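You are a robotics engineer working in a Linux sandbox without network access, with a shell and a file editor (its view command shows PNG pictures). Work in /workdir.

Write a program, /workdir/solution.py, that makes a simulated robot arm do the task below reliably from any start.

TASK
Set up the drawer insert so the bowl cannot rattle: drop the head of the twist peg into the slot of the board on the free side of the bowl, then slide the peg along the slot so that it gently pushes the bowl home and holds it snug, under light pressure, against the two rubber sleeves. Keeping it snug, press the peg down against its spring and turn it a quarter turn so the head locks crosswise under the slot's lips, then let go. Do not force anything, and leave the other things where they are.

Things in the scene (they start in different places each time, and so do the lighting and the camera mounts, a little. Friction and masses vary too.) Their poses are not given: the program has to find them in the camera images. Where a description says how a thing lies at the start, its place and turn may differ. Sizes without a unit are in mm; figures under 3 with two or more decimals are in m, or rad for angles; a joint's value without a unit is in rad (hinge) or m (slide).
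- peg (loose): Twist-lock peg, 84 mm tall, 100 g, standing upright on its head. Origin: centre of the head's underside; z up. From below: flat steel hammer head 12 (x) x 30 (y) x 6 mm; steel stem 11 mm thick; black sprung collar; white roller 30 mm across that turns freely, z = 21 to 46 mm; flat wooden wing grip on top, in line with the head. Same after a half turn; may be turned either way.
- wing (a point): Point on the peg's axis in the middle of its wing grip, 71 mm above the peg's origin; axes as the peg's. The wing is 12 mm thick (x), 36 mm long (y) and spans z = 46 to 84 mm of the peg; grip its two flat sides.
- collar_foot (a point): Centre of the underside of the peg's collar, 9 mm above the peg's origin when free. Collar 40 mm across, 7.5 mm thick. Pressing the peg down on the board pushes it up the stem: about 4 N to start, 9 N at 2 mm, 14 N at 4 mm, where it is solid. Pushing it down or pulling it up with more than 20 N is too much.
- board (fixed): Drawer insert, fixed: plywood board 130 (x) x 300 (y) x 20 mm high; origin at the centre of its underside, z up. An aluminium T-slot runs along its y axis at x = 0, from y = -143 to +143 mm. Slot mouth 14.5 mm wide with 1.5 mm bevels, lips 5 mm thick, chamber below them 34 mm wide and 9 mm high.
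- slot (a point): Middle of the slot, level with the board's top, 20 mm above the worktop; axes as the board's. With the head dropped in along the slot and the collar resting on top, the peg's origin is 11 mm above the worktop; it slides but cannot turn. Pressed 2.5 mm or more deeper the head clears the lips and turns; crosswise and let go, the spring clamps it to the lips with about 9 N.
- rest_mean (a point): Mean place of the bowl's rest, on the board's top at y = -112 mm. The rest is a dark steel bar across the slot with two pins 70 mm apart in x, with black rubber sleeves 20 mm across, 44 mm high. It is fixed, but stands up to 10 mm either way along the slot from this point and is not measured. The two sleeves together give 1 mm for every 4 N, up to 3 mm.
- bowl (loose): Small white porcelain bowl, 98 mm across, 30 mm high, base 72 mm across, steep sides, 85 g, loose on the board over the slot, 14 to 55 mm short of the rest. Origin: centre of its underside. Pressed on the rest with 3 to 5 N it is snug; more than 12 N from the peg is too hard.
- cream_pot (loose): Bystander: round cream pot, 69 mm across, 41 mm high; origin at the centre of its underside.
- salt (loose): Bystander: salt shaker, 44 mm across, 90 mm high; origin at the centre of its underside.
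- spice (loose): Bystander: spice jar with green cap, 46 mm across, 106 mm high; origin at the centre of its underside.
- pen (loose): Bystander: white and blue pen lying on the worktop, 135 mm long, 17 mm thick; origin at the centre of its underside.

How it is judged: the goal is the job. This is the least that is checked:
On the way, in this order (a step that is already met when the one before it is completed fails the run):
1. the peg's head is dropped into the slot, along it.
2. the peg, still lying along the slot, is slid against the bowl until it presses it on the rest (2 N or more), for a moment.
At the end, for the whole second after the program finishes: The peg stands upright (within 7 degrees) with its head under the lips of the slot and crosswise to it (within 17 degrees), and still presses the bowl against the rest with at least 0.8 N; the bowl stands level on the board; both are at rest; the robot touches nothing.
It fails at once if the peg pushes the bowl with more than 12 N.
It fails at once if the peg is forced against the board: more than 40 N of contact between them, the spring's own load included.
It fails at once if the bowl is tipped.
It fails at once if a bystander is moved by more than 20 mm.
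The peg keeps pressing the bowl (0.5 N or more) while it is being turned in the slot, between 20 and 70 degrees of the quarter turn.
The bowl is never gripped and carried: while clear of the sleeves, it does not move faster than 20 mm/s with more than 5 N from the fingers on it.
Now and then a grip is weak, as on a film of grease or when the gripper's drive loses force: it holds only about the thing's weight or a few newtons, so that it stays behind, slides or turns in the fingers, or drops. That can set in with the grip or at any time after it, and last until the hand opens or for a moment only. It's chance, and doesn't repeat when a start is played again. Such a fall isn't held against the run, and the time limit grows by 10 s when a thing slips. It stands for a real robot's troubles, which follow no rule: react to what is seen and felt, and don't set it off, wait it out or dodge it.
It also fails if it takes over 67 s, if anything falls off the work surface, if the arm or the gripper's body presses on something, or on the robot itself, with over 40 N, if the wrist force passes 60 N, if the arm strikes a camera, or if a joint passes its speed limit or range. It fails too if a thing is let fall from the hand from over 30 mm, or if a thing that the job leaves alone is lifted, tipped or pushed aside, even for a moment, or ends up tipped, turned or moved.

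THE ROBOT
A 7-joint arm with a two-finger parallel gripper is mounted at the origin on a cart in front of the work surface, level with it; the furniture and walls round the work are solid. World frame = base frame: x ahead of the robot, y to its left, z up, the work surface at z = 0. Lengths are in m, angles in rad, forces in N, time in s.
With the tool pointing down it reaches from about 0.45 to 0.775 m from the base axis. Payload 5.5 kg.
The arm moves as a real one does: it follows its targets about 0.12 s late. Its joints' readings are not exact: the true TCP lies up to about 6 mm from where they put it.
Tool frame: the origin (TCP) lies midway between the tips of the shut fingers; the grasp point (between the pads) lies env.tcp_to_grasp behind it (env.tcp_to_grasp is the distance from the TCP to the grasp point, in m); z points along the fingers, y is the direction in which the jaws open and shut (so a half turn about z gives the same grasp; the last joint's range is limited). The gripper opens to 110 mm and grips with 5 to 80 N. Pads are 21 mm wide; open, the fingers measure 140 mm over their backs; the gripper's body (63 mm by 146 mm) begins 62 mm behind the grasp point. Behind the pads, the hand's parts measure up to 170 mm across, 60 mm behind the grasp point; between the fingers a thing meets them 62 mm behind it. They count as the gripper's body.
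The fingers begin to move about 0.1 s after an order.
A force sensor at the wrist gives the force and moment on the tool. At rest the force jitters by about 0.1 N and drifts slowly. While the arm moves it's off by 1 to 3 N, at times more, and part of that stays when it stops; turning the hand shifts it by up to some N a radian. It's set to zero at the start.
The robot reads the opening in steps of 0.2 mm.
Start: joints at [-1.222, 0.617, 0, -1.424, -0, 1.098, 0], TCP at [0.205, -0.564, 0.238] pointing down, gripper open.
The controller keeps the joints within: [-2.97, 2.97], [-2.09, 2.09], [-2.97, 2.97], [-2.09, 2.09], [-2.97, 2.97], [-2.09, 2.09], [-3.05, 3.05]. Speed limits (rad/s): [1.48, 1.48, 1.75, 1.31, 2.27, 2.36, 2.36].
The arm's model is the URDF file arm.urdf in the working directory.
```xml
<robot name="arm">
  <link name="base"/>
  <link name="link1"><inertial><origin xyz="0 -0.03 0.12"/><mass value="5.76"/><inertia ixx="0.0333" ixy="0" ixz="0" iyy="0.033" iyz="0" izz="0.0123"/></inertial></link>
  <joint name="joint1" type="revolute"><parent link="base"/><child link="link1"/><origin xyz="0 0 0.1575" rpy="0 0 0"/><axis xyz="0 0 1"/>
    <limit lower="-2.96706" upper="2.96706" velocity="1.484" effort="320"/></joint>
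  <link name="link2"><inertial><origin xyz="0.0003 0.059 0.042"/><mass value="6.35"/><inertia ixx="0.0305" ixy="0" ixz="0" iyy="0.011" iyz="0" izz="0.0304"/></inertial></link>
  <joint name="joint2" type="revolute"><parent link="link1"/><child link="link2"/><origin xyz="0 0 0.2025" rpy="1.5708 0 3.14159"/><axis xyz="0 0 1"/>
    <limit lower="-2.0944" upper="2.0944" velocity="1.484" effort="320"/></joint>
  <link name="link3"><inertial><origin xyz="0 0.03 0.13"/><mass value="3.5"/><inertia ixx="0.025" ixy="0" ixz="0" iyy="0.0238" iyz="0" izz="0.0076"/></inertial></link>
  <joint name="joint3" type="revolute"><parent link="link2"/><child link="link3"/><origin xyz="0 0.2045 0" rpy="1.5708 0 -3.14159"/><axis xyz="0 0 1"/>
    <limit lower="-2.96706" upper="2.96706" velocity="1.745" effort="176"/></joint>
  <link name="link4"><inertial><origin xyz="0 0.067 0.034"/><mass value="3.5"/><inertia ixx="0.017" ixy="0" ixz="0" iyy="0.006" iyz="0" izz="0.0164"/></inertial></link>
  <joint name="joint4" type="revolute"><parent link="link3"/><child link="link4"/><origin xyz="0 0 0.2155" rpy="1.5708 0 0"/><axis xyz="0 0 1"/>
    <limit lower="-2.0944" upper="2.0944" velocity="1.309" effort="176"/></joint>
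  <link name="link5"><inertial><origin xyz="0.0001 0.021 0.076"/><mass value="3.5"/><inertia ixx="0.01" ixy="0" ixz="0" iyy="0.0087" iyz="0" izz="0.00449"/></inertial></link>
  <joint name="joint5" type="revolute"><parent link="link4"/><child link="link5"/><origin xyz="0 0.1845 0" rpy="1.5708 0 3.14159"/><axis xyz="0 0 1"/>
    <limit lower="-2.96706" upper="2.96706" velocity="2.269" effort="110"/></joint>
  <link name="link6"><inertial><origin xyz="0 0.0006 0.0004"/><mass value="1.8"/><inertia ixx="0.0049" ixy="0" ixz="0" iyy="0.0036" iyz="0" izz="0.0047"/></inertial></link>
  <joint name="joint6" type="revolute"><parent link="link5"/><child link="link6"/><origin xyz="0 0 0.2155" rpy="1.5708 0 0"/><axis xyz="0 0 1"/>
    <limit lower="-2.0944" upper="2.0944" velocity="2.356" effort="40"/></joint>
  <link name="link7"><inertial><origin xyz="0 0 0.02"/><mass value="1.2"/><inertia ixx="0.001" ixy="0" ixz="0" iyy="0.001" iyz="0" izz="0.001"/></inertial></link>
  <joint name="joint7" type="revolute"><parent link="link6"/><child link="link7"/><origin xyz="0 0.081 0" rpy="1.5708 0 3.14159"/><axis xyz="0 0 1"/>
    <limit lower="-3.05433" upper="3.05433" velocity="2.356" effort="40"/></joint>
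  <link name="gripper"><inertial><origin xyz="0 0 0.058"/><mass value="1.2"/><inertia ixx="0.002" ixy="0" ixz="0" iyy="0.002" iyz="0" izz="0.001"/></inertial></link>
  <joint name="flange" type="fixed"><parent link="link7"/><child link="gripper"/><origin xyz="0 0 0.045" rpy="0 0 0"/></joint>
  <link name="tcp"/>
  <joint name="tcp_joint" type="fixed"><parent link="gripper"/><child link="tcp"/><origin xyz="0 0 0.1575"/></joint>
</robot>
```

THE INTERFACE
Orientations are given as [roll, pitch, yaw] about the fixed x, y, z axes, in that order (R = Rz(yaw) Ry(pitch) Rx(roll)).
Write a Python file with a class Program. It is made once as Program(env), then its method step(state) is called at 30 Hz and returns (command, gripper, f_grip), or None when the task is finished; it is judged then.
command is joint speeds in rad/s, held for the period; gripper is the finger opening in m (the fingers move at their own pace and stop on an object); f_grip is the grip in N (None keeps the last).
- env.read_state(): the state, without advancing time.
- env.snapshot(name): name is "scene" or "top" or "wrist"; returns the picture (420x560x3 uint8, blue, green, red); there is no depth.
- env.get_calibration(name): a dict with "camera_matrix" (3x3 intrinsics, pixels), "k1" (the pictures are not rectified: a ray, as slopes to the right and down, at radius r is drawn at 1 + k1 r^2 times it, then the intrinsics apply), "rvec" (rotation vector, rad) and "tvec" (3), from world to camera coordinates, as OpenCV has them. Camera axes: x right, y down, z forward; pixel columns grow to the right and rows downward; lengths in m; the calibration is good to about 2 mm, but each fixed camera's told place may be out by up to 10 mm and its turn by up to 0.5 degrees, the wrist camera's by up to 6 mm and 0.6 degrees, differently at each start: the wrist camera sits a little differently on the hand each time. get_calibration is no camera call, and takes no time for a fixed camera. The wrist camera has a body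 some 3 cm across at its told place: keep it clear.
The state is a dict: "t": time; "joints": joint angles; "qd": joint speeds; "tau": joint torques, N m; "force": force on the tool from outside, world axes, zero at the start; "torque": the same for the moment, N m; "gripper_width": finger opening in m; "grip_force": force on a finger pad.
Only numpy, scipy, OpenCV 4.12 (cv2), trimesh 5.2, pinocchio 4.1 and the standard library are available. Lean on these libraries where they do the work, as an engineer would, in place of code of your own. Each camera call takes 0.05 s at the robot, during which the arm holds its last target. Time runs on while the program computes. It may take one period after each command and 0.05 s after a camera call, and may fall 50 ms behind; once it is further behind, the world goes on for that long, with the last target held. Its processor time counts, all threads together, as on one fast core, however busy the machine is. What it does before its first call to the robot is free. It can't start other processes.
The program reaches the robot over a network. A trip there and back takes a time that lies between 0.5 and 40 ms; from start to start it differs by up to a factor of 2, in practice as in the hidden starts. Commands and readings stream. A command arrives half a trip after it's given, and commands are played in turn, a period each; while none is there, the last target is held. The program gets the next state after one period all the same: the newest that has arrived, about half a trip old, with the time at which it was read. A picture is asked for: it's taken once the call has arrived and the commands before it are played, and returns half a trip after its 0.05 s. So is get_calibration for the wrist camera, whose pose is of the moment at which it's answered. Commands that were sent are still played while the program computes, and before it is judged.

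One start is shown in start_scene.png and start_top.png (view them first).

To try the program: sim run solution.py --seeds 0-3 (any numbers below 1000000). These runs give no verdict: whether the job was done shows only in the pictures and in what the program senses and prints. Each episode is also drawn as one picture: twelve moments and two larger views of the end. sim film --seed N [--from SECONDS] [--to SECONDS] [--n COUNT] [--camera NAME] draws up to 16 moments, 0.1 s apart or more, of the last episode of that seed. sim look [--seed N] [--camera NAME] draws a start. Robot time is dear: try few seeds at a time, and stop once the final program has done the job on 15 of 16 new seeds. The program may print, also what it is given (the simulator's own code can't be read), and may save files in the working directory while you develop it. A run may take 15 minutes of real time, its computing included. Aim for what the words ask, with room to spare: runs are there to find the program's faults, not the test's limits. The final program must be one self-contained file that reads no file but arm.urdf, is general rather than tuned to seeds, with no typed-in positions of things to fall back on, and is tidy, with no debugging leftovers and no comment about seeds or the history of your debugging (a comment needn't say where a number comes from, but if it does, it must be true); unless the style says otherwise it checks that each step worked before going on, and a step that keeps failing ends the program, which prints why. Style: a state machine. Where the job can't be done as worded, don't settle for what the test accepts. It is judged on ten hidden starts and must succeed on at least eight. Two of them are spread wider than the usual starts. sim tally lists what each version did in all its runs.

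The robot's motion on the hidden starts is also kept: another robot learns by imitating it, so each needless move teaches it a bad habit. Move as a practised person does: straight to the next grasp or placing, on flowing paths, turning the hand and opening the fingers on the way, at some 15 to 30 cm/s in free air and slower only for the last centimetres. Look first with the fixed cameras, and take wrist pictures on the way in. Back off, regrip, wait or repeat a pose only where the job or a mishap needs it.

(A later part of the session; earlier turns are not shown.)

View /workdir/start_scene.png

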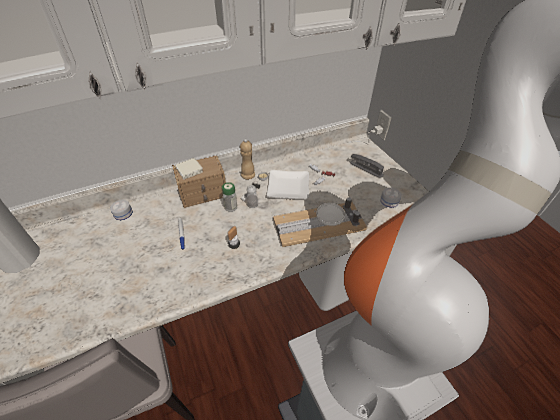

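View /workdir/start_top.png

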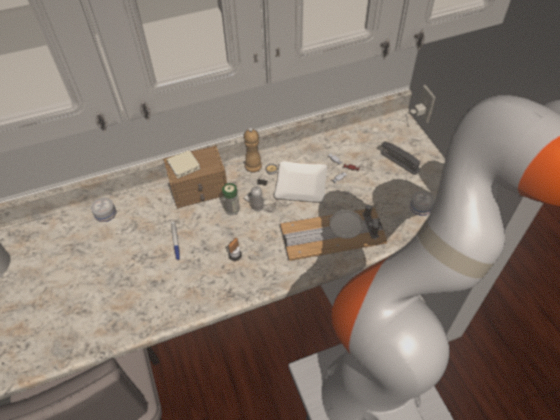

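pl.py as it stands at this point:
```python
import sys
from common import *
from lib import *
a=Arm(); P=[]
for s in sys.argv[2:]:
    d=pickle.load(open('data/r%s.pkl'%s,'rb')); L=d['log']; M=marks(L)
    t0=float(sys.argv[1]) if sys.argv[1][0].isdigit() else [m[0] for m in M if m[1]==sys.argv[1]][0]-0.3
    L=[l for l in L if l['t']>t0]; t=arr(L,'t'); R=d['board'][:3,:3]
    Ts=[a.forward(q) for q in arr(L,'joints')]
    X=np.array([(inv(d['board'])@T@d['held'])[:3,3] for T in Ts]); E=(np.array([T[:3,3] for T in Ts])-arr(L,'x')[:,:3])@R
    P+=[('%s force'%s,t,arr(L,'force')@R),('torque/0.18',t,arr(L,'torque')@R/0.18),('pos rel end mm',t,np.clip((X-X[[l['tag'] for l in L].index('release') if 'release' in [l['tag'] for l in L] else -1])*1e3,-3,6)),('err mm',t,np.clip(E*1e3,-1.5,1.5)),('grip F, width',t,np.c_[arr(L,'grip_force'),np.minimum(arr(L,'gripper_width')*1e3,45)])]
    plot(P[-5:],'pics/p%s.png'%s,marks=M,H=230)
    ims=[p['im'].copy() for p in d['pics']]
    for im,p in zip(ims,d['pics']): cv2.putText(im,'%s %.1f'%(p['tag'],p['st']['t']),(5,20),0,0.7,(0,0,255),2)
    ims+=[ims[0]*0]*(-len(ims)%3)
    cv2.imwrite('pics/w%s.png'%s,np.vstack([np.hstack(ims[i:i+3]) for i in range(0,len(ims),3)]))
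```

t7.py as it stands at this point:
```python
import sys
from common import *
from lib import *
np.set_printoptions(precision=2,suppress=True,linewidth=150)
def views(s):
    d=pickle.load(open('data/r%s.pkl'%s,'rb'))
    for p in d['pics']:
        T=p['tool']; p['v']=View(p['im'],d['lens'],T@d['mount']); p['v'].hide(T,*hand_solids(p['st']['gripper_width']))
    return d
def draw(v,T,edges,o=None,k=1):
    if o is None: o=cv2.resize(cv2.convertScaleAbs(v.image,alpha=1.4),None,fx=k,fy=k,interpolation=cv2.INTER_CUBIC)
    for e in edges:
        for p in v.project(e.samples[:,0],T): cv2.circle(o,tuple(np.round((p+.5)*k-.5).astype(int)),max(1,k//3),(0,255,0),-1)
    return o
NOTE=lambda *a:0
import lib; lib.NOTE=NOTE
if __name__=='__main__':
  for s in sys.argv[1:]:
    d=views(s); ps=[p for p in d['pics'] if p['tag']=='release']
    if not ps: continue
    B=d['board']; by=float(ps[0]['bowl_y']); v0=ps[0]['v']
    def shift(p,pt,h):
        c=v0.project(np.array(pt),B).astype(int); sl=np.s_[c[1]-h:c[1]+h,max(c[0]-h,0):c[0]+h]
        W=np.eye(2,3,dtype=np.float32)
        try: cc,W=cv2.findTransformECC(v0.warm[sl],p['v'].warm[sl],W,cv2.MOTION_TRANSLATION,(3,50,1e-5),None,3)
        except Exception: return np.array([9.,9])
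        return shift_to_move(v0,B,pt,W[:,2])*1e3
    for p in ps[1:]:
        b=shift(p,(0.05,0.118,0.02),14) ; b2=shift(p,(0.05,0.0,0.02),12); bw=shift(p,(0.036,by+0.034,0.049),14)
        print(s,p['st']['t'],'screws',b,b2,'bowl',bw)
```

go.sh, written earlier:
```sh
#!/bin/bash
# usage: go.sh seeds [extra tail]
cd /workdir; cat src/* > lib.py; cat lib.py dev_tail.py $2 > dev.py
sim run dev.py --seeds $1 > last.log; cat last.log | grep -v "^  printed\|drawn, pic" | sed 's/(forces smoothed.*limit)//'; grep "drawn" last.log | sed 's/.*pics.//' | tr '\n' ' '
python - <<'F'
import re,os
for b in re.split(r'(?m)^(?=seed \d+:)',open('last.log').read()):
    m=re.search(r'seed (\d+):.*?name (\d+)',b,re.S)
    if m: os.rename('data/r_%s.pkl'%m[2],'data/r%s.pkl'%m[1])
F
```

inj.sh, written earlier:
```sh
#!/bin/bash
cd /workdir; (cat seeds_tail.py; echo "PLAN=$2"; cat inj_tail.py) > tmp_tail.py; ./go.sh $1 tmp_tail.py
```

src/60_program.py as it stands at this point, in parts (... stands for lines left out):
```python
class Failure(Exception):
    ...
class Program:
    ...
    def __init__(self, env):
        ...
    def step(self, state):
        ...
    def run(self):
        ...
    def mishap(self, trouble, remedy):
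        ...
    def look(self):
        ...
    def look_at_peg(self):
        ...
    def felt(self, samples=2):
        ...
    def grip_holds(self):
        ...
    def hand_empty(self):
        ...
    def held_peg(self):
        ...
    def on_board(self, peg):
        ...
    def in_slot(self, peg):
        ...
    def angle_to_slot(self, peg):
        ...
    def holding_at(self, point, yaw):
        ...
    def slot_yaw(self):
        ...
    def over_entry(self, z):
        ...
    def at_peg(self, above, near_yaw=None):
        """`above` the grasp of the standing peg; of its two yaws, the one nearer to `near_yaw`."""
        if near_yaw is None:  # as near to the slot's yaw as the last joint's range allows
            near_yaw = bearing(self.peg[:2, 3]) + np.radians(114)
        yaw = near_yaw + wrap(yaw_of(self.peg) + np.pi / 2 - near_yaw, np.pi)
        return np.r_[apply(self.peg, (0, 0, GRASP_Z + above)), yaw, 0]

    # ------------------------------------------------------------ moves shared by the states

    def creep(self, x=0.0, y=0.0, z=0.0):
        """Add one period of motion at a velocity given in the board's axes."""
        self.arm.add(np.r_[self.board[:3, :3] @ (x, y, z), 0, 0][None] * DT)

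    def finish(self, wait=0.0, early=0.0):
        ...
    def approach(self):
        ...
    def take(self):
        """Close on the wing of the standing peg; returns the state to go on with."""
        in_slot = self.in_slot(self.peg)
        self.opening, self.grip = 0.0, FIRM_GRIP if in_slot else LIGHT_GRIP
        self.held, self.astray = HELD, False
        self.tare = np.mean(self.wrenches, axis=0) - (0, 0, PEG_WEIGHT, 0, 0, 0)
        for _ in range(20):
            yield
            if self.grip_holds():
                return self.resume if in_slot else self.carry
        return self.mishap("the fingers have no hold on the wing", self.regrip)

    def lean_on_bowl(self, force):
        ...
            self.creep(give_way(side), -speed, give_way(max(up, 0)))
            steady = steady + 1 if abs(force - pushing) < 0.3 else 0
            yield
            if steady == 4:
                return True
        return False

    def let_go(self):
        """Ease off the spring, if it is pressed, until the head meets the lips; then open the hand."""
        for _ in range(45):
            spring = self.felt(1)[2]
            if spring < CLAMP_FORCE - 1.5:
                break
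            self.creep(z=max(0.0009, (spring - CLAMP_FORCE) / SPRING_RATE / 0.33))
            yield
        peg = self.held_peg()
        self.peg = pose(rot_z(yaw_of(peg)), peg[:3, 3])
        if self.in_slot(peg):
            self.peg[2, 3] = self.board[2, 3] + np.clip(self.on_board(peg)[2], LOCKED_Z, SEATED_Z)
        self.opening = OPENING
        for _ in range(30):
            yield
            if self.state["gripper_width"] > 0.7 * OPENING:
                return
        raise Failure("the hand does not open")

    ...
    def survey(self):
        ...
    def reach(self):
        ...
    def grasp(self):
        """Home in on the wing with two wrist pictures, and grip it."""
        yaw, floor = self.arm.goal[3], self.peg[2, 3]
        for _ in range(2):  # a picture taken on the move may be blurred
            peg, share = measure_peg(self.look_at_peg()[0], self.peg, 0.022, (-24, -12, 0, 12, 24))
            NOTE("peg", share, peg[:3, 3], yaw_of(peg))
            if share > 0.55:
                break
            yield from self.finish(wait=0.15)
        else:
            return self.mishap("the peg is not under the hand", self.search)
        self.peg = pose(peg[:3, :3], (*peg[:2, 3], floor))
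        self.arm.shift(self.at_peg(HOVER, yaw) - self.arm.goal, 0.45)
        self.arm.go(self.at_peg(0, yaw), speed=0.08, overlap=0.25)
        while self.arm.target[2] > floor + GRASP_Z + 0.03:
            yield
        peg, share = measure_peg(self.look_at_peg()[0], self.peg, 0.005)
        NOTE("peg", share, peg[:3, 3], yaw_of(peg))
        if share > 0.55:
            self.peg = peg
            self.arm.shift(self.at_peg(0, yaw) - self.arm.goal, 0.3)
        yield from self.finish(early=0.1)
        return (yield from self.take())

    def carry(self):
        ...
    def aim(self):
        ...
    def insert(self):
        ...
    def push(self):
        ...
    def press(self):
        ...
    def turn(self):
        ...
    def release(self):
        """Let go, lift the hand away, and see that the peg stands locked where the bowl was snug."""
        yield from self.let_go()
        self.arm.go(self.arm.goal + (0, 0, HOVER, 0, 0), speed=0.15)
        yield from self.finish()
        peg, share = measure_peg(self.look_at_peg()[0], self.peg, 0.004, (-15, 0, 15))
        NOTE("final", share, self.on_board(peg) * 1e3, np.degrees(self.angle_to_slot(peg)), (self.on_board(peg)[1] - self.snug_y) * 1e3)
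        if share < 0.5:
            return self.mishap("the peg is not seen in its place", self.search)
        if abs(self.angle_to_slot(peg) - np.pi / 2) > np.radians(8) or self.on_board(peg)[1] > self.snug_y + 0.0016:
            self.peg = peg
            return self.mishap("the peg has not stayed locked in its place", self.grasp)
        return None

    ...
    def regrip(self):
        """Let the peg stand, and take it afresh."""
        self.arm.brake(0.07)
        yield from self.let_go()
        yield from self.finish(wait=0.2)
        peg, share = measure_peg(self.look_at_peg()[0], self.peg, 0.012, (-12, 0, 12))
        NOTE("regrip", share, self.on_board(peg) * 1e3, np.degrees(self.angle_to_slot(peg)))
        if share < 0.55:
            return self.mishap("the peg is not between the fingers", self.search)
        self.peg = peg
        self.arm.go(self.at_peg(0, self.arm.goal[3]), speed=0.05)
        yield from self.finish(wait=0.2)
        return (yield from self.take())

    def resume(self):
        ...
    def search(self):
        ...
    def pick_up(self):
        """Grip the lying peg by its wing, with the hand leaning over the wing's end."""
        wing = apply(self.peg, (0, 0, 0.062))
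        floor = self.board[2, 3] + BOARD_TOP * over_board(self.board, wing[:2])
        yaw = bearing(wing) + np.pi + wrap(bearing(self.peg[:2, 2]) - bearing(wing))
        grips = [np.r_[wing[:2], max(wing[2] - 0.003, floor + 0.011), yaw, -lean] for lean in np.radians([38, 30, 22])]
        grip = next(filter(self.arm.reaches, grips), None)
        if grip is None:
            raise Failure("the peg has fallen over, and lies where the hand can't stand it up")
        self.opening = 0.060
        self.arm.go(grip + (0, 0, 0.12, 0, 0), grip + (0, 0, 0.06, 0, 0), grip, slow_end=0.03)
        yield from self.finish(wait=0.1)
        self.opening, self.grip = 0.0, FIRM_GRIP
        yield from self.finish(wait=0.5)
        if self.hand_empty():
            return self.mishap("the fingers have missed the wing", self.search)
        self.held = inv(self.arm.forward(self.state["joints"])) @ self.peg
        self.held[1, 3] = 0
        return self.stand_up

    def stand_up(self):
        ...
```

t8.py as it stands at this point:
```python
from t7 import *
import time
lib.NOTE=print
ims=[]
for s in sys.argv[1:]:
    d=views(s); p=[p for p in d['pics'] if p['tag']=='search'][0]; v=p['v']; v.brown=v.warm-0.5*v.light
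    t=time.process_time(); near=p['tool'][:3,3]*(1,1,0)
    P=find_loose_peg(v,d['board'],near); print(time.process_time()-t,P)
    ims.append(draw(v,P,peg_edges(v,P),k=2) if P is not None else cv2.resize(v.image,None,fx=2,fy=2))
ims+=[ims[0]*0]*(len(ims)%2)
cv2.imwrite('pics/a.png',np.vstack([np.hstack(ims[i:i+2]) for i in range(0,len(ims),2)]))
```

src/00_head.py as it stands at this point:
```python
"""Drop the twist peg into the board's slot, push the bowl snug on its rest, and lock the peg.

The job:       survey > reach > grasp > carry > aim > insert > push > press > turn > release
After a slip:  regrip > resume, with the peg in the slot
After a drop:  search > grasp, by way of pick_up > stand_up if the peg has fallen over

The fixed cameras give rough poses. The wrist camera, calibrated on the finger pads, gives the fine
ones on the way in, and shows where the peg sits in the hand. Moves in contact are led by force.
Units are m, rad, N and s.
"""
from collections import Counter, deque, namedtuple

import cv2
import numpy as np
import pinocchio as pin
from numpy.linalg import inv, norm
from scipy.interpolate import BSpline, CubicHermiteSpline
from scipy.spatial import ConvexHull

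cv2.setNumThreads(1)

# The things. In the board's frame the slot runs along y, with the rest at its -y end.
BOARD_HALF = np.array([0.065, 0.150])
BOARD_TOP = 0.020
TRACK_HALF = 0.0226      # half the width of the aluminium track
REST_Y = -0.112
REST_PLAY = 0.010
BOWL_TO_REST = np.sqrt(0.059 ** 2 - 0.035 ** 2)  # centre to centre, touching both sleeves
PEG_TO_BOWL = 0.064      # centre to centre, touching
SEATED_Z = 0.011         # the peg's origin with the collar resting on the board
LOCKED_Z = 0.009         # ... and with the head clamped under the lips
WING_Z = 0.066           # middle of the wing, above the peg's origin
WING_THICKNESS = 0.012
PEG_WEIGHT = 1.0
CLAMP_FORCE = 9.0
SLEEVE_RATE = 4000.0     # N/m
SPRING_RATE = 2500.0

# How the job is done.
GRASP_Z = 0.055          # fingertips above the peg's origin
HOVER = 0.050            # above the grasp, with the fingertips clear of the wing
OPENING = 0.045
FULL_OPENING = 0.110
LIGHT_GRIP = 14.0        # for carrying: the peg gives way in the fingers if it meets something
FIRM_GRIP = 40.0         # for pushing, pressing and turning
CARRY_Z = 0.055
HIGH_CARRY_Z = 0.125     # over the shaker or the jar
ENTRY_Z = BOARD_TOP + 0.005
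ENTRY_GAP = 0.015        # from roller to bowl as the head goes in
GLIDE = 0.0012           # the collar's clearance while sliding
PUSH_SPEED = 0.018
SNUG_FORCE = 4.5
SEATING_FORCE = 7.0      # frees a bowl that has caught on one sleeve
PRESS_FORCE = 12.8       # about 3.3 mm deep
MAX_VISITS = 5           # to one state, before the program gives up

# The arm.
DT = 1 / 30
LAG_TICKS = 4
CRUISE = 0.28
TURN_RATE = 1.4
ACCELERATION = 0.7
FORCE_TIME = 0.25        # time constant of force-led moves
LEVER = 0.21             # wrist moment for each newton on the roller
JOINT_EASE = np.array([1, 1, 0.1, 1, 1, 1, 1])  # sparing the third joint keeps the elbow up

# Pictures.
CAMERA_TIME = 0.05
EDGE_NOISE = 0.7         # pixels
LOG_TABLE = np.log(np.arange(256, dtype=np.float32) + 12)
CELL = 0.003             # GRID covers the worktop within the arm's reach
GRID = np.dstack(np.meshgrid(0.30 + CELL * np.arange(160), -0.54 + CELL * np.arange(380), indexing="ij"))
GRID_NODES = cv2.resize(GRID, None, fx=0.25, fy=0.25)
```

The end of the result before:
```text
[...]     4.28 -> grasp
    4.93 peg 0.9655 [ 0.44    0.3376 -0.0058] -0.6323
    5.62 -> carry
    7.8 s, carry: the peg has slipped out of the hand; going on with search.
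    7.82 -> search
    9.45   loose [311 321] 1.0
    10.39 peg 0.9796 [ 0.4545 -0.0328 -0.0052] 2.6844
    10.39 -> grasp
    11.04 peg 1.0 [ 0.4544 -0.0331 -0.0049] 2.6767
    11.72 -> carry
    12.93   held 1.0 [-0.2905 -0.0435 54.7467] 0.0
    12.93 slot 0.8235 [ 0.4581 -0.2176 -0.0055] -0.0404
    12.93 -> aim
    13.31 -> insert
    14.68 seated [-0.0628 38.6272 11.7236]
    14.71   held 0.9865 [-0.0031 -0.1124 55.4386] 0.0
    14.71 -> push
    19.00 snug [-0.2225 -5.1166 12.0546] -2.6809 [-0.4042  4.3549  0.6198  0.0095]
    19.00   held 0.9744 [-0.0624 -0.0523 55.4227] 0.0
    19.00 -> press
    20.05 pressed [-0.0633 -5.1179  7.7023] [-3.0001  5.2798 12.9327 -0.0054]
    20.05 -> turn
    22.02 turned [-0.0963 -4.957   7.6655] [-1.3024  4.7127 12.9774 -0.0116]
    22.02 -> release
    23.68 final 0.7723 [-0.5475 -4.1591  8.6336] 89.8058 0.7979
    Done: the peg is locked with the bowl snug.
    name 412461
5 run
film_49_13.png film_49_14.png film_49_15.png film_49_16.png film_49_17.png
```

```bash
cd /workdir; cat src/* > lib.py; python t8.py 15; python pl.py 8.8 15
```

View /workdir/pics/film_49_15.png

```text
Traceback (most recent call last):
  File "/workdir/t8.py", line 6, in <module>
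    d=views(s); p=[p for p in d['pics'] if p['tag']=='search'][0]; v=p['v']; v.brown=v.warm-0.5*v.light
  File "/workdir/t7.py", line 6, in views
    d=pickle.load(open('data/r%s.pkl'%s,'rb'))
                  ~~~~^^^^^^^^^^^^^^^^^^^^^^^
FileNotFoundError: [Errno 2] No such file or directory: 'data/r15.pkl'
Traceback (most recent call last):
  File "/workdir/pl.py", line 6, in <module>
    d=pickle.load(open('data/r%s.pkl'%s,'rb')); L=d['log']; M=marks(L)
                  ~~~~^^^^^^^^^^^^^^^^^^^^^^^
FileNotFoundError: [Errno 2] No such file or directory: 'data/r15.pkl'
```

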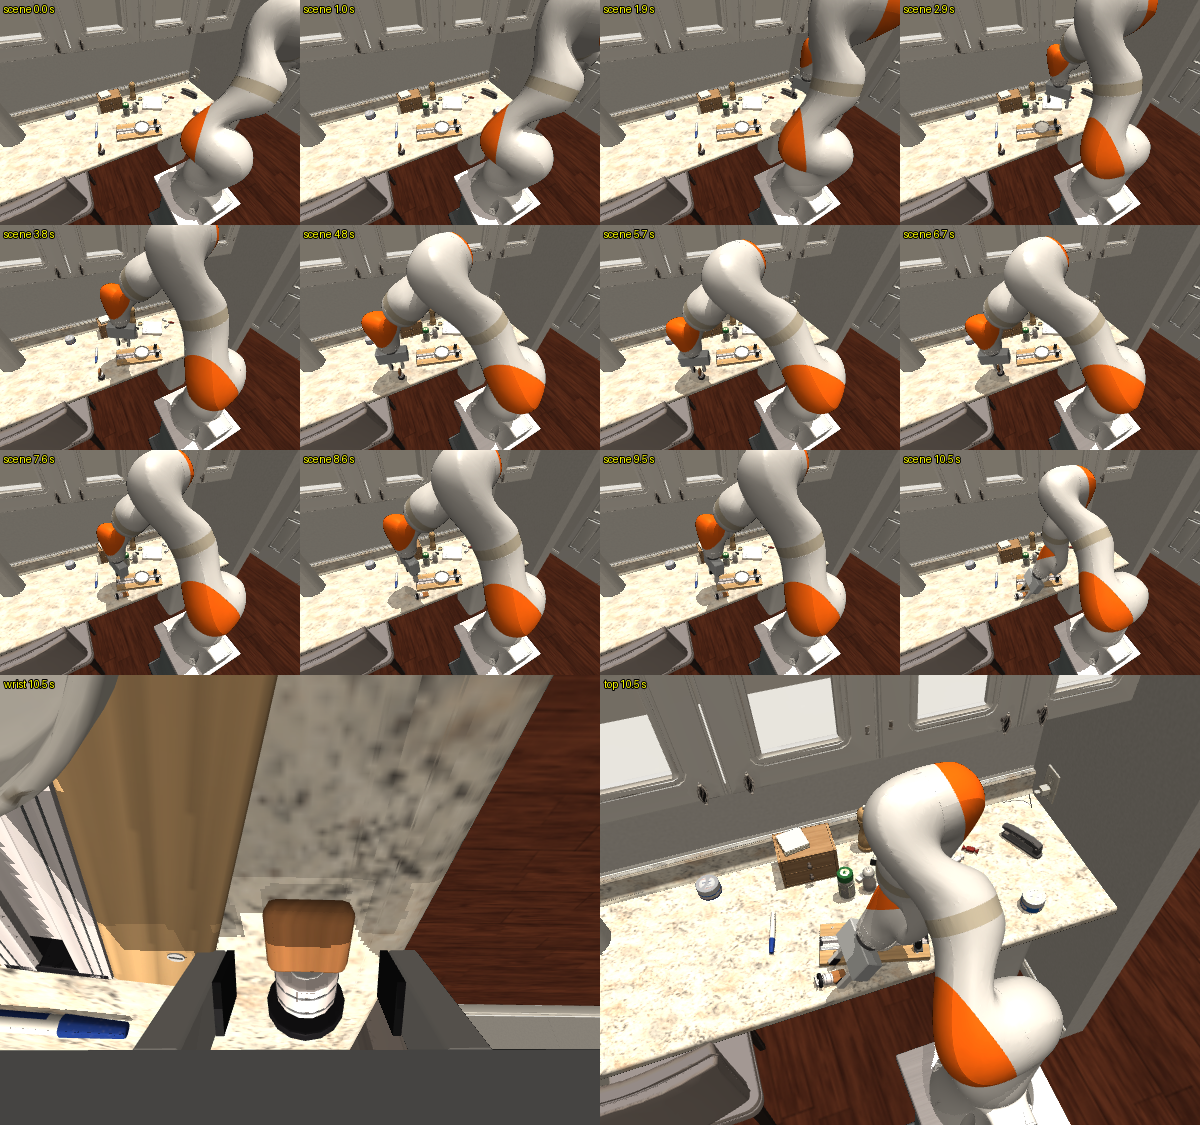

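```bash
cd /workdir; python - <<'E'
def sub(f,*pairs):
    s=open(f).read()
    for a,b in pairs:
        assert a in s,(f,a); s=s.replace(a,b)
    open(f,'w').write(s)
s=open('src/60_program.py').read()
a=s.index("        grips = [np.r_[wing[:2]"); b=s.index("        self.opening, self.grip = 0.0, FIRM_GRIP\n        yield from self.finish(wait=0.5)")
s=s[:a]+'''        across = np.array([-np.sin(yaw), np.cos(yaw), 0])
        self.opening = np.ptp(apply(self.peg, WING) @ across) + 0.009
        grips = [np.r_[wing[:2] + aside * across[:2], max(wing[2] - 0.003, floor + 0.011), yaw, -lean]
                 for lean in np.radians([38, 30, 22]) for aside in (0, 0.003, -0.003)]
        grip = next((x for x in grips if self.arm.reaches(x) and self.has_room(x)), None)
        if grip is None:
            raise Failure("the peg has fallen over, and lies where the hand can't pick it up")
        self.arm.go(grip + (0, 0, 0.13, 0, 0), grip + (0, 0, 0.08, 0, 0), grip + (0, 0, 0.04, 0, 0), grip,
                    slow_end=0.03, end_speed=0.025)
        while self.arm.moving:
            yield
            if self.state["force"][2] > 10:
                self.arm.brake(0)
                return self.mishap("the fingers have met something", self.search)
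        yield from self.finish(wait=0.1)
'''+s[b:]
s=s.replace('''    # ------------------------------------------------------------ moves shared''','''    def has_room(self, x):
        """Whether the fingers, the gripper's body and the camera clear the board and what stands on it."""
        fingers = box((-0.0105, 0.0105), np.outer((-1, 1), self.opening / 2 + np.array([0, 0.013])).ravel(), (0, -0.015))
        body = box((-0.032,), np.linspace(-0.085, 0.085, 5), (-0.075, -0.11))
        camera = self.mount[:3, 3] + box(*[(-0.015, 0.015)] * 3)
        x, y, z = apply(inv(self.board) @ tool_pose(x), np.vstack([fingers, body, camera])).T
        board = (np.abs(x) < BOARD_HALF[0] + 0.001) & (np.abs(y) < BOARD_HALF[1] + 0.001)
        return bool(np.all(z > 0.002 + board * np.where(y < self.bowl_y + 0.055, 0.066, BOARD_TOP)))

    # ------------------------------------------------------------ moves shared''').replace("def has_room(self, x):","def has_room(self, hand):").replace("tool_pose(x), np.vstack([fingers","tool_pose(hand), np.vstack([fingers")
open('src/60_program.py','w').write(s)
sub('src/60_program.py',('''            if share > 0.55:
                break
            yield from self.finish(wait=0.15)''','''            if share > 0.4:
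                break
            yield from self.finish(wait=0.15)'''),('''self.peg, 0.005)
        NOTE("peg", share, peg[:3, 3], yaw_of(peg))
        if share > 0.55:
            self.peg = peg
            self.arm.shift(self.at_peg(0, yaw) - self.arm.goal, 0.3)
''','''self.peg, 0.007, (-8, 0, 8))
        NOTE("peg", share, peg[:3, 3], yaw_of(peg))
        if share < 0.55:
            return self.mishap("the peg is not made out between the fingers", self.search)
        self.peg = peg
        self.arm.shift(self.at_peg(0, yaw) - self.arm.goal, 0.3)
'''))
E
cat > rel_tail.py <<'E'
_Q=Program
class Program(_Q):
    def let_go(s):
        g=_Q.let_go(s)
        for _ in g:
            if s.opening>0.02 and s.name=='release' and not hasattr(s,'dn'): s.dn=1; NOTE('before open',s.felt(3)); s.look()
            yield
        if s.name=='release':
            yield from s.finish(wait=0.2); s.look()
            yield from s.finish(wait=1.5); s.look()
E
./inj.sh 15 "{15:('carry',0.6,0.25,0.0135)}" | grep -v "along"; ./go.sh 13-14 rel_tail.py | grep -v "along\|peg \|held\|->"; python t7.py 13 14
```

```text
seed 15: ran (9.89 s, 0.33 s of it while the program computed)
  peaks : {'wrist_N': 4.4, 'joint_speed': 0.49}
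    0.00 -> reach
    3.33 flyover 0.487 -0.0247 -0.1226 coarse yaw 1.309
    4.40 peg 0.4483 [ 0.4064  0.3766 -0.0098] 1.1046
    4.40 -> grasp
    5.05 peg 0.9739 [ 0.4082  0.3731 -0.008 ] 1.2
    5.73 -> carry
    6.8 s, carry: the peg has slipped out of the hand; going on with search.
    6.77 -> search
    8.40   loose [375 151] 0.8649
    Gave up in pick_up: the peg has fallen over, and lies where the hand can't pick it up.
    8.40 -> pick_up
    name 627950
1 run
film_50_15.png 
seed 13: ran (21.44 s, 0.17 s of it while the program computed)
  peaks : {'wrist_N': 12.9, 'joint_speed': 0.68}
    2.75 flyover 0.5183 -0.0194 -0.1042 coarse yaw 0.2094
    6.72 slot 0.8276 [ 0.5008 -0.0587 -0.0054] -0.0199
    8.43 seated [ 0.0195 59.0132 11.8973]
    13.32 snug [-0.1061  5.3129 12.0586] -1.913 [-0.0486  4.3312 -0.0453  0.0039]
    14.40 pressed [0.0237 5.3376 7.6154] [-2.4917  3.9206 12.8635 -0.0007]
    16.37 turned [0.1803 5.6398 7.5833] [-0.9292  4.8735 12.4366 -0.0299]
    17.33 before open [ 0.0609  4.5679  7.9305 -0.01  ]
    20.09 final 0.7255 [0.011  6.7589 8.9237] 89.6818 1.1191
    name 542887
seed 14: ran (21.73 s, 0.17 s of it while the program computed)
  peaks : {'wrist_N': 13.03, 'joint_speed': 0.68}
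    2.77 flyover 0.5728 -0.0282 -0.1105 coarse yaw 0.1047
    7.42 slot 0.8352 [ 0.4925 -0.073  -0.0054] -0.0288
    9.10 seated [ 0.0134 50.2675 12.0824]
    13.95 snug [-0.1952 -1.9024 12.0661] -2.8956 [-0.0739  4.3685  0.5045 -0.0023]
    14.97 pressed [-0.1651 -1.9926  7.7152] [-2.655   5.262  13.0961  0.013 ]
    16.93 turned [-0.0114 -1.5333  7.7149] [-1.0633  4.8016 12.8683  0.0071]
    17.63 before open [-0.6606  3.8185  7.819   0.0137]
    20.38 final 0.7327 [-0.0046 -0.2535  9.2264] 89.1223 1.2799
    name 188047
2 run
film_52_13.png film_52_14.png 
13 17.8417 screws [0.26 0.53] [0.29 0.38] bowl [-0.17  1.58]
13 19.3917 screws [0.27 0.54] [0.31 0.37] bowl [0.42 0.94]
13 20.1417 screws [9. 9.] [9. 9.] bowl [9. 9.]
14 18.1333 screws [0.07 0.31] [0.13 0.28] bowl [0.57 0.48]
14 19.6833 screws [0.09 0.3 ] [0.15 0.26] bowl [0.5  0.57]
14 20.4333 screws [9. 9.] [9. 9.] bowl [9. 9.]
```

```bash
cd /workdir; cat > t9.py <<'E'
from t7 import *
ims=[]
for s in sys.argv[1:]:
    d=views(s); ps=[p for p in d['pics'] if p['tag']=='release']
    B=d['board']; by=float(ps[0]['bowl_y']); v0=ps[0]['v']; v1=ps[1]['v']
    o=v0.image.copy()
    def shift(pt,h,hh=None):
        hh=hh or h
        c=v0.project(np.array(pt),B).astype(int); sl=np.s_[max(c[1]-hh,0):c[1]+hh,max(c[0]-h,0):c[0]+h]
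        cv2.rectangle(o,(c[0]-h,c[1]-hh),(c[0]+h,c[1]+hh),(0,255,0))
        W=np.eye(2,3,dtype=np.float32)
        try: cc,W=cv2.findTransformECC(v0.grey[sl],v1.grey[sl],W,cv2.MOTION_TRANSLATION,(3,50,1e-5),None,3)
        except Exception: return np.array([9.,9])
        return shift_to_move(v0,B,pt,W[:,2])*1e3
    print(s,'screw',shift((0.05,0.118,0.02),12),shift((0.05,0,0.02),12),'bar',shift((0.046,by-0.038,0.022),10),'bowl far',shift((0.012,by-0.046,0.049),10,25),'bowl near',shift((0.022,by+0.043,0.049),9,14),'collar',shift((0.012,by+0.064+0.012,0.022),14,14))
    ims.append(np.hstack([o,cv2.convertScaleAbs(v1.grey-v0.grey+32,alpha=4)[...,None].repeat(3,2)]))
cv2.imwrite('pics/a.png',cv2.resize(np.vstack(ims[:3]),None,fx=1.5,fy=1.5))
E
python t9.py 13 14 6 7 8
```

View /workdir/pics/a.png

```text
13 screw [9. 9.] [0.25 0.38] bar [0.32 0.17] bowl far [0.4  0.94] bowl near [0.93 0.74] collar [0.27 1.11]
14 screw [0.08 0.33] [9. 9.] bar [0.06 0.11] bowl far [0.15 0.96] bowl near [0.22 1.11] collar [0.13 0.93]
6 screw [0.34 0.48] [0.33 0.34] bar [0.27 0.22] bowl far [0.21 0.89] bowl near [0.31 1.09] collar [0.27 0.69]
7 screw [0.22 0.34] [9. 9.] bar [0.28 0.1 ] bowl far [0.2  0.43] bowl near [0.25 0.83] collar [0.32 0.2 ]
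8 screw [0.14 0.3 ] [0.05 0.27] bar [0.04 0.12] bowl far [0.17 0.53] bowl near [0.1  0.75] collar [0.06 0.46]
```

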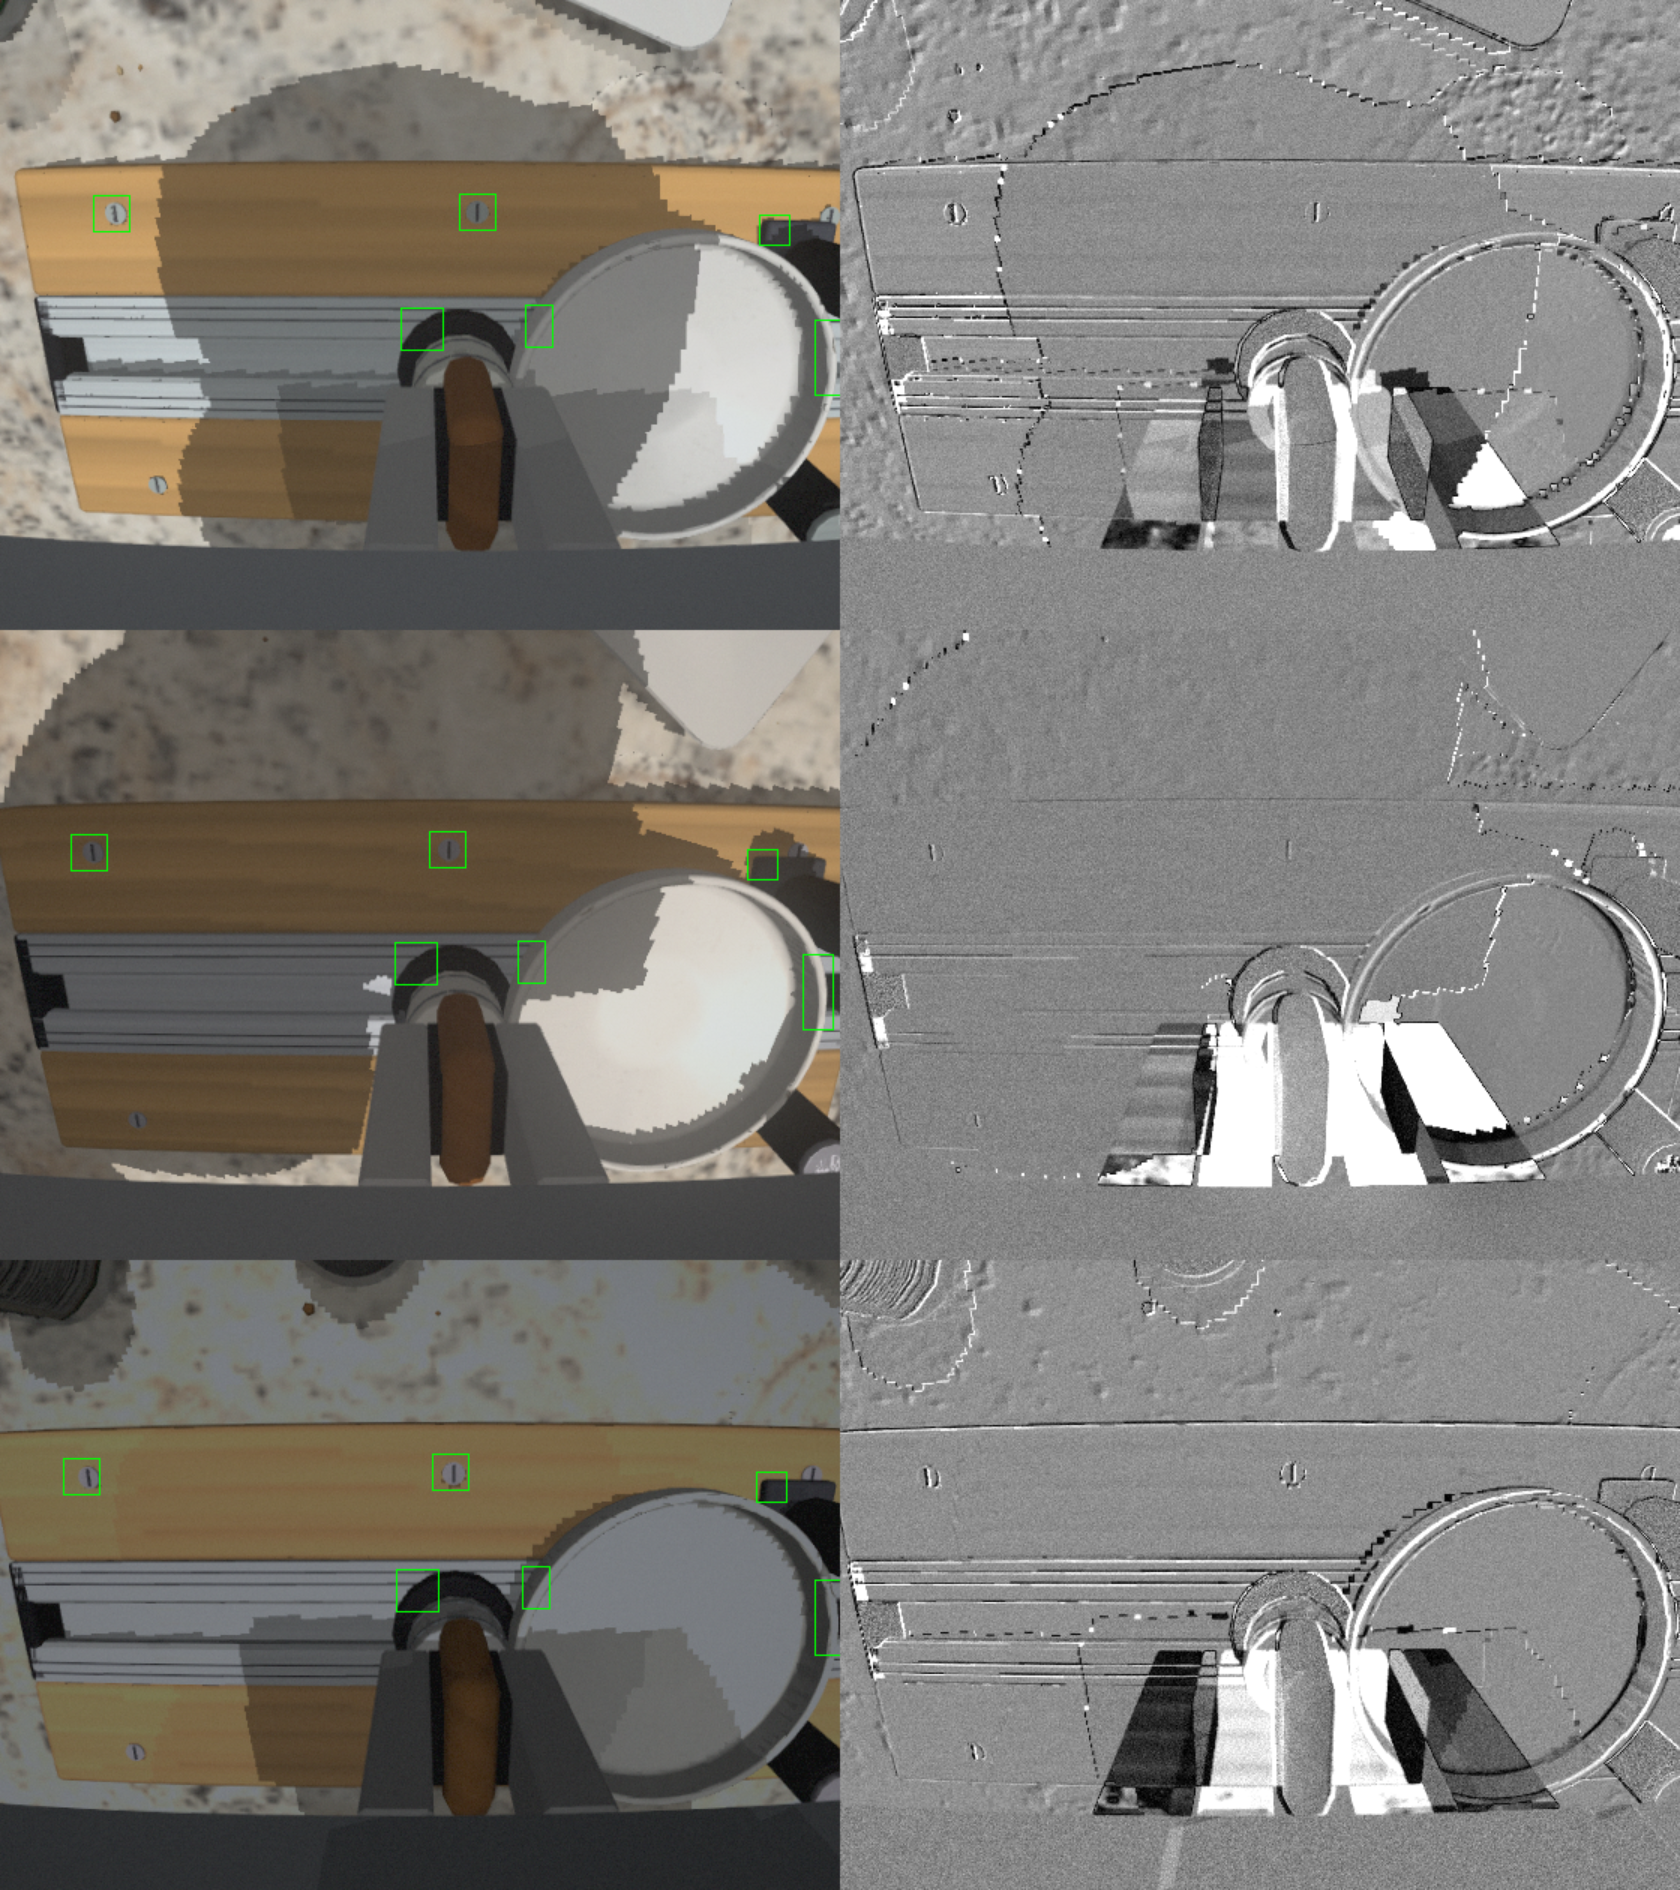

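```bash
cd /workdir; python - <<'E'
def sub(f,*pairs):
    s=open(f).read()
    for a,b in pairs:
        assert a in s,(f,a); s=s.replace(a,b)
    open(f,'w').write(s)
sub('src/60_program.py',('''    def let_go(self):
        """Ease off the spring, if it is pressed, until the head meets the lips; then open the hand."""
        for _ in range(45):
            spring = self.felt(1)[2]
            if spring < CLAMP_FORCE - 1.5:
                break
            self.creep(z=max(0.0009, (spring - CLAMP_FORCE) / SPRING_RATE / 0.33))
            yield
''','''    def hand_over(self):
        """Let the spring draw the head up against the lips, then let that clamp take the bowl's push.

        Let go at once, the sleeves would jolt the peg back and lose most of their load."""
        for _ in range(round(4 / DT)):
            _, pushing, up, _ = self.felt()
            if up > CLAMP_FORCE - 1.5:
                self.creep(z=max(0.0009, (up - CLAMP_FORCE) / SPRING_RATE / 0.33))
            elif pushing > 0.6 or up > 3.5:
                self.creep(y=(up < 3.5) * max(0.0005, 0.0005 * pushing), z=(up - PEG_WEIGHT) / LIP_RATE / 0.4)
            else:
                break
            yield

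    def let_go(self):
        """Open the hand on the standing peg."""
'''),('''        yield from self.let_go()
        self.arm.go(self.arm.goal + (0, 0, HOVER''','''        yield from self.hand_over()
        yield from self.let_go()
        self.arm.go(self.arm.goal + (0, 0, HOVER'''))
sub('src/00_head.py',("SPRING_RATE = 2500.0\n","SPRING_RATE = 2500.0\nLIP_RATE = 45000.0       # the arm's own stiffness, with the head against the lips\n"),("SNUG_FORCE = 4.5","SNUG_FORCE = 4.3"))
E
cat > rel_tail.py <<'E'
_Q=Program
class Program(_Q):
    def hand_over(s):
        g=_Q.hand_over(s)
        for _ in g:
            if s.felt()[2]<7.5 and not hasattr(s,'dn'): s.dn=1; NOTE('at lips',s.felt(3)); s.look()
            yield
        NOTE('handed',s.felt(2),s.on_board(s.held_peg())*1e3)
    def let_go(s):
        yield from _Q.let_go(s)
        if s.name=='release':
            yield from s.finish(wait=1.0); s.look()
E
./go.sh 13-14 rel_tail.py | grep -v "along\|peg \|held\|->"; ./go.sh 6 rel_tail.py | grep -v "along\|peg \|held\|->"; python t9.py 13 14 6; python pl.py release 13 14
```

View /workdir/pics/p14.png

```text
seed 13: ran (21.89 s, 0.17 s of it while the program computed)
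  peaks : {'wrist_N': 12.81, 'joint_speed': 0.68}
    2.75 flyover 0.5183 -0.0194 -0.1042 coarse yaw 0.2094
    6.72 slot 0.8276 [ 0.5008 -0.0587 -0.0054] -0.0199
    8.43 seated [ 0.0195 59.0132 11.8973]
    13.32 snug [-0.1097  5.4037 12.0577] -1.8195 [-0.0776  4.1178 -0.0589  0.0039]
    14.37 pressed [0.0049 5.4493 7.5943] [-2.4284  3.6648 12.5884  0.005 ]
    16.33 turned [0.1601 5.6658 7.5524] [-0.8676  4.6244 12.4659 -0.0373]
    17.23 at lips [ 0.2517  4.2231  7.3896 -0.0088]
    18.59 handed [-0.2723  0.5703  1.6732 -0.0281] [-0.139   6.5575  9.0475]
    20.54 final 0.7476 [-0.3215  6.8984  8.9257] 89.9565 1.2326
    name 542887
seed 14: ran (22.01 s, 0.17 s of it while the program computed)
  peaks : {'wrist_N': 12.84, 'joint_speed': 0.68}
    2.77 flyover 0.5728 -0.0282 -0.1105 coarse yaw 0.1047
    7.41 slot 0.8352 [ 0.4924 -0.073  -0.0054] -0.0287
    9.09 seated [ 0.013  50.3353 12.0816]
    14.01 snug [-0.1916 -1.8213 12.1283] -2.7625 [-0.106   4.1416  0.6732 -0.0078]
    15.03 pressed [-0.1093 -1.8841  7.8176] [-2.455   5.0326 12.9608 -0.0029]
    16.99 turned [ 0.0255 -1.4333  7.7729] [-0.9774  4.6766 12.686  -0.0197]
    17.62 at lips [-0.4871  3.6976  7.4972  0.0052]
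    18.71 handed [-0.4851  0.5521  1.2984 -0.012 ] [-0.1817 -0.7849  9.0484]
    20.66 final 0.703 [-0.2133 -0.3059  9.2256] 89.1109 1.1274
    name 188047
2 run
film_54_13.png film_54_14.png 
seed 6: ran (21.86 s, 0.18 s of it while the program computed)
  peaks : {'wrist_N': 12.91, 'joint_speed': 0.68}
    3.02 flyover 0.5183 -0.0373 -0.1084 coarse yaw 0.4189
    6.76 slot 0.8152 [ 0.4948  0.0143 -0.0056] -0.0384
    8.64 seated [ 0.0276 40.6238 11.0732]
    13.36 snug [-0.0349 -1.6957 12.0668] -4.7233 [-0.2715  4.1132 -0.4536 -0.0036]
    14.38 pressed [ 0.1104 -1.7006  7.771 ] [-2.5982  3.6879 12.8166  0.0012]
    16.34 turned [ 0.1992 -1.493   7.7023] [-1.1081  4.6547 12.1986 -0.0167]
    17.31 at lips [-0.342   3.938   7.4919  0.0018]
    18.56 handed [-0.6252  0.5641  1.8344 -0.0029] [-0.0379 -0.6881  9.1943]
    20.51 final 0.8641 [-0.6175 -0.3764  8.4986] 90.3294 1.1166
    name 430842
1 run
film_55_6.png 
13 screw [9. 9.] [ 0.37 -0.79] bar [ 0.34 -0.83] bowl far [ 0.32 -0.07] bowl near [ 0.4  -0.02] collar [ 0.16 -0.15]
14 screw [9. 9.] [ 1.44 -5.79] bar [ 0.09 -0.65] bowl far [0.18 0.11] bowl near [0.32 0.15] collar [ 0.13 -0.13]
6 screw [ 0.28 -0.71] [ 0.31 -0.72] bar [ 0.34 -0.69] bowl far [0.29 0.11] bowl near [0.13 0.29] collar [ 0.22 -0.25]
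```

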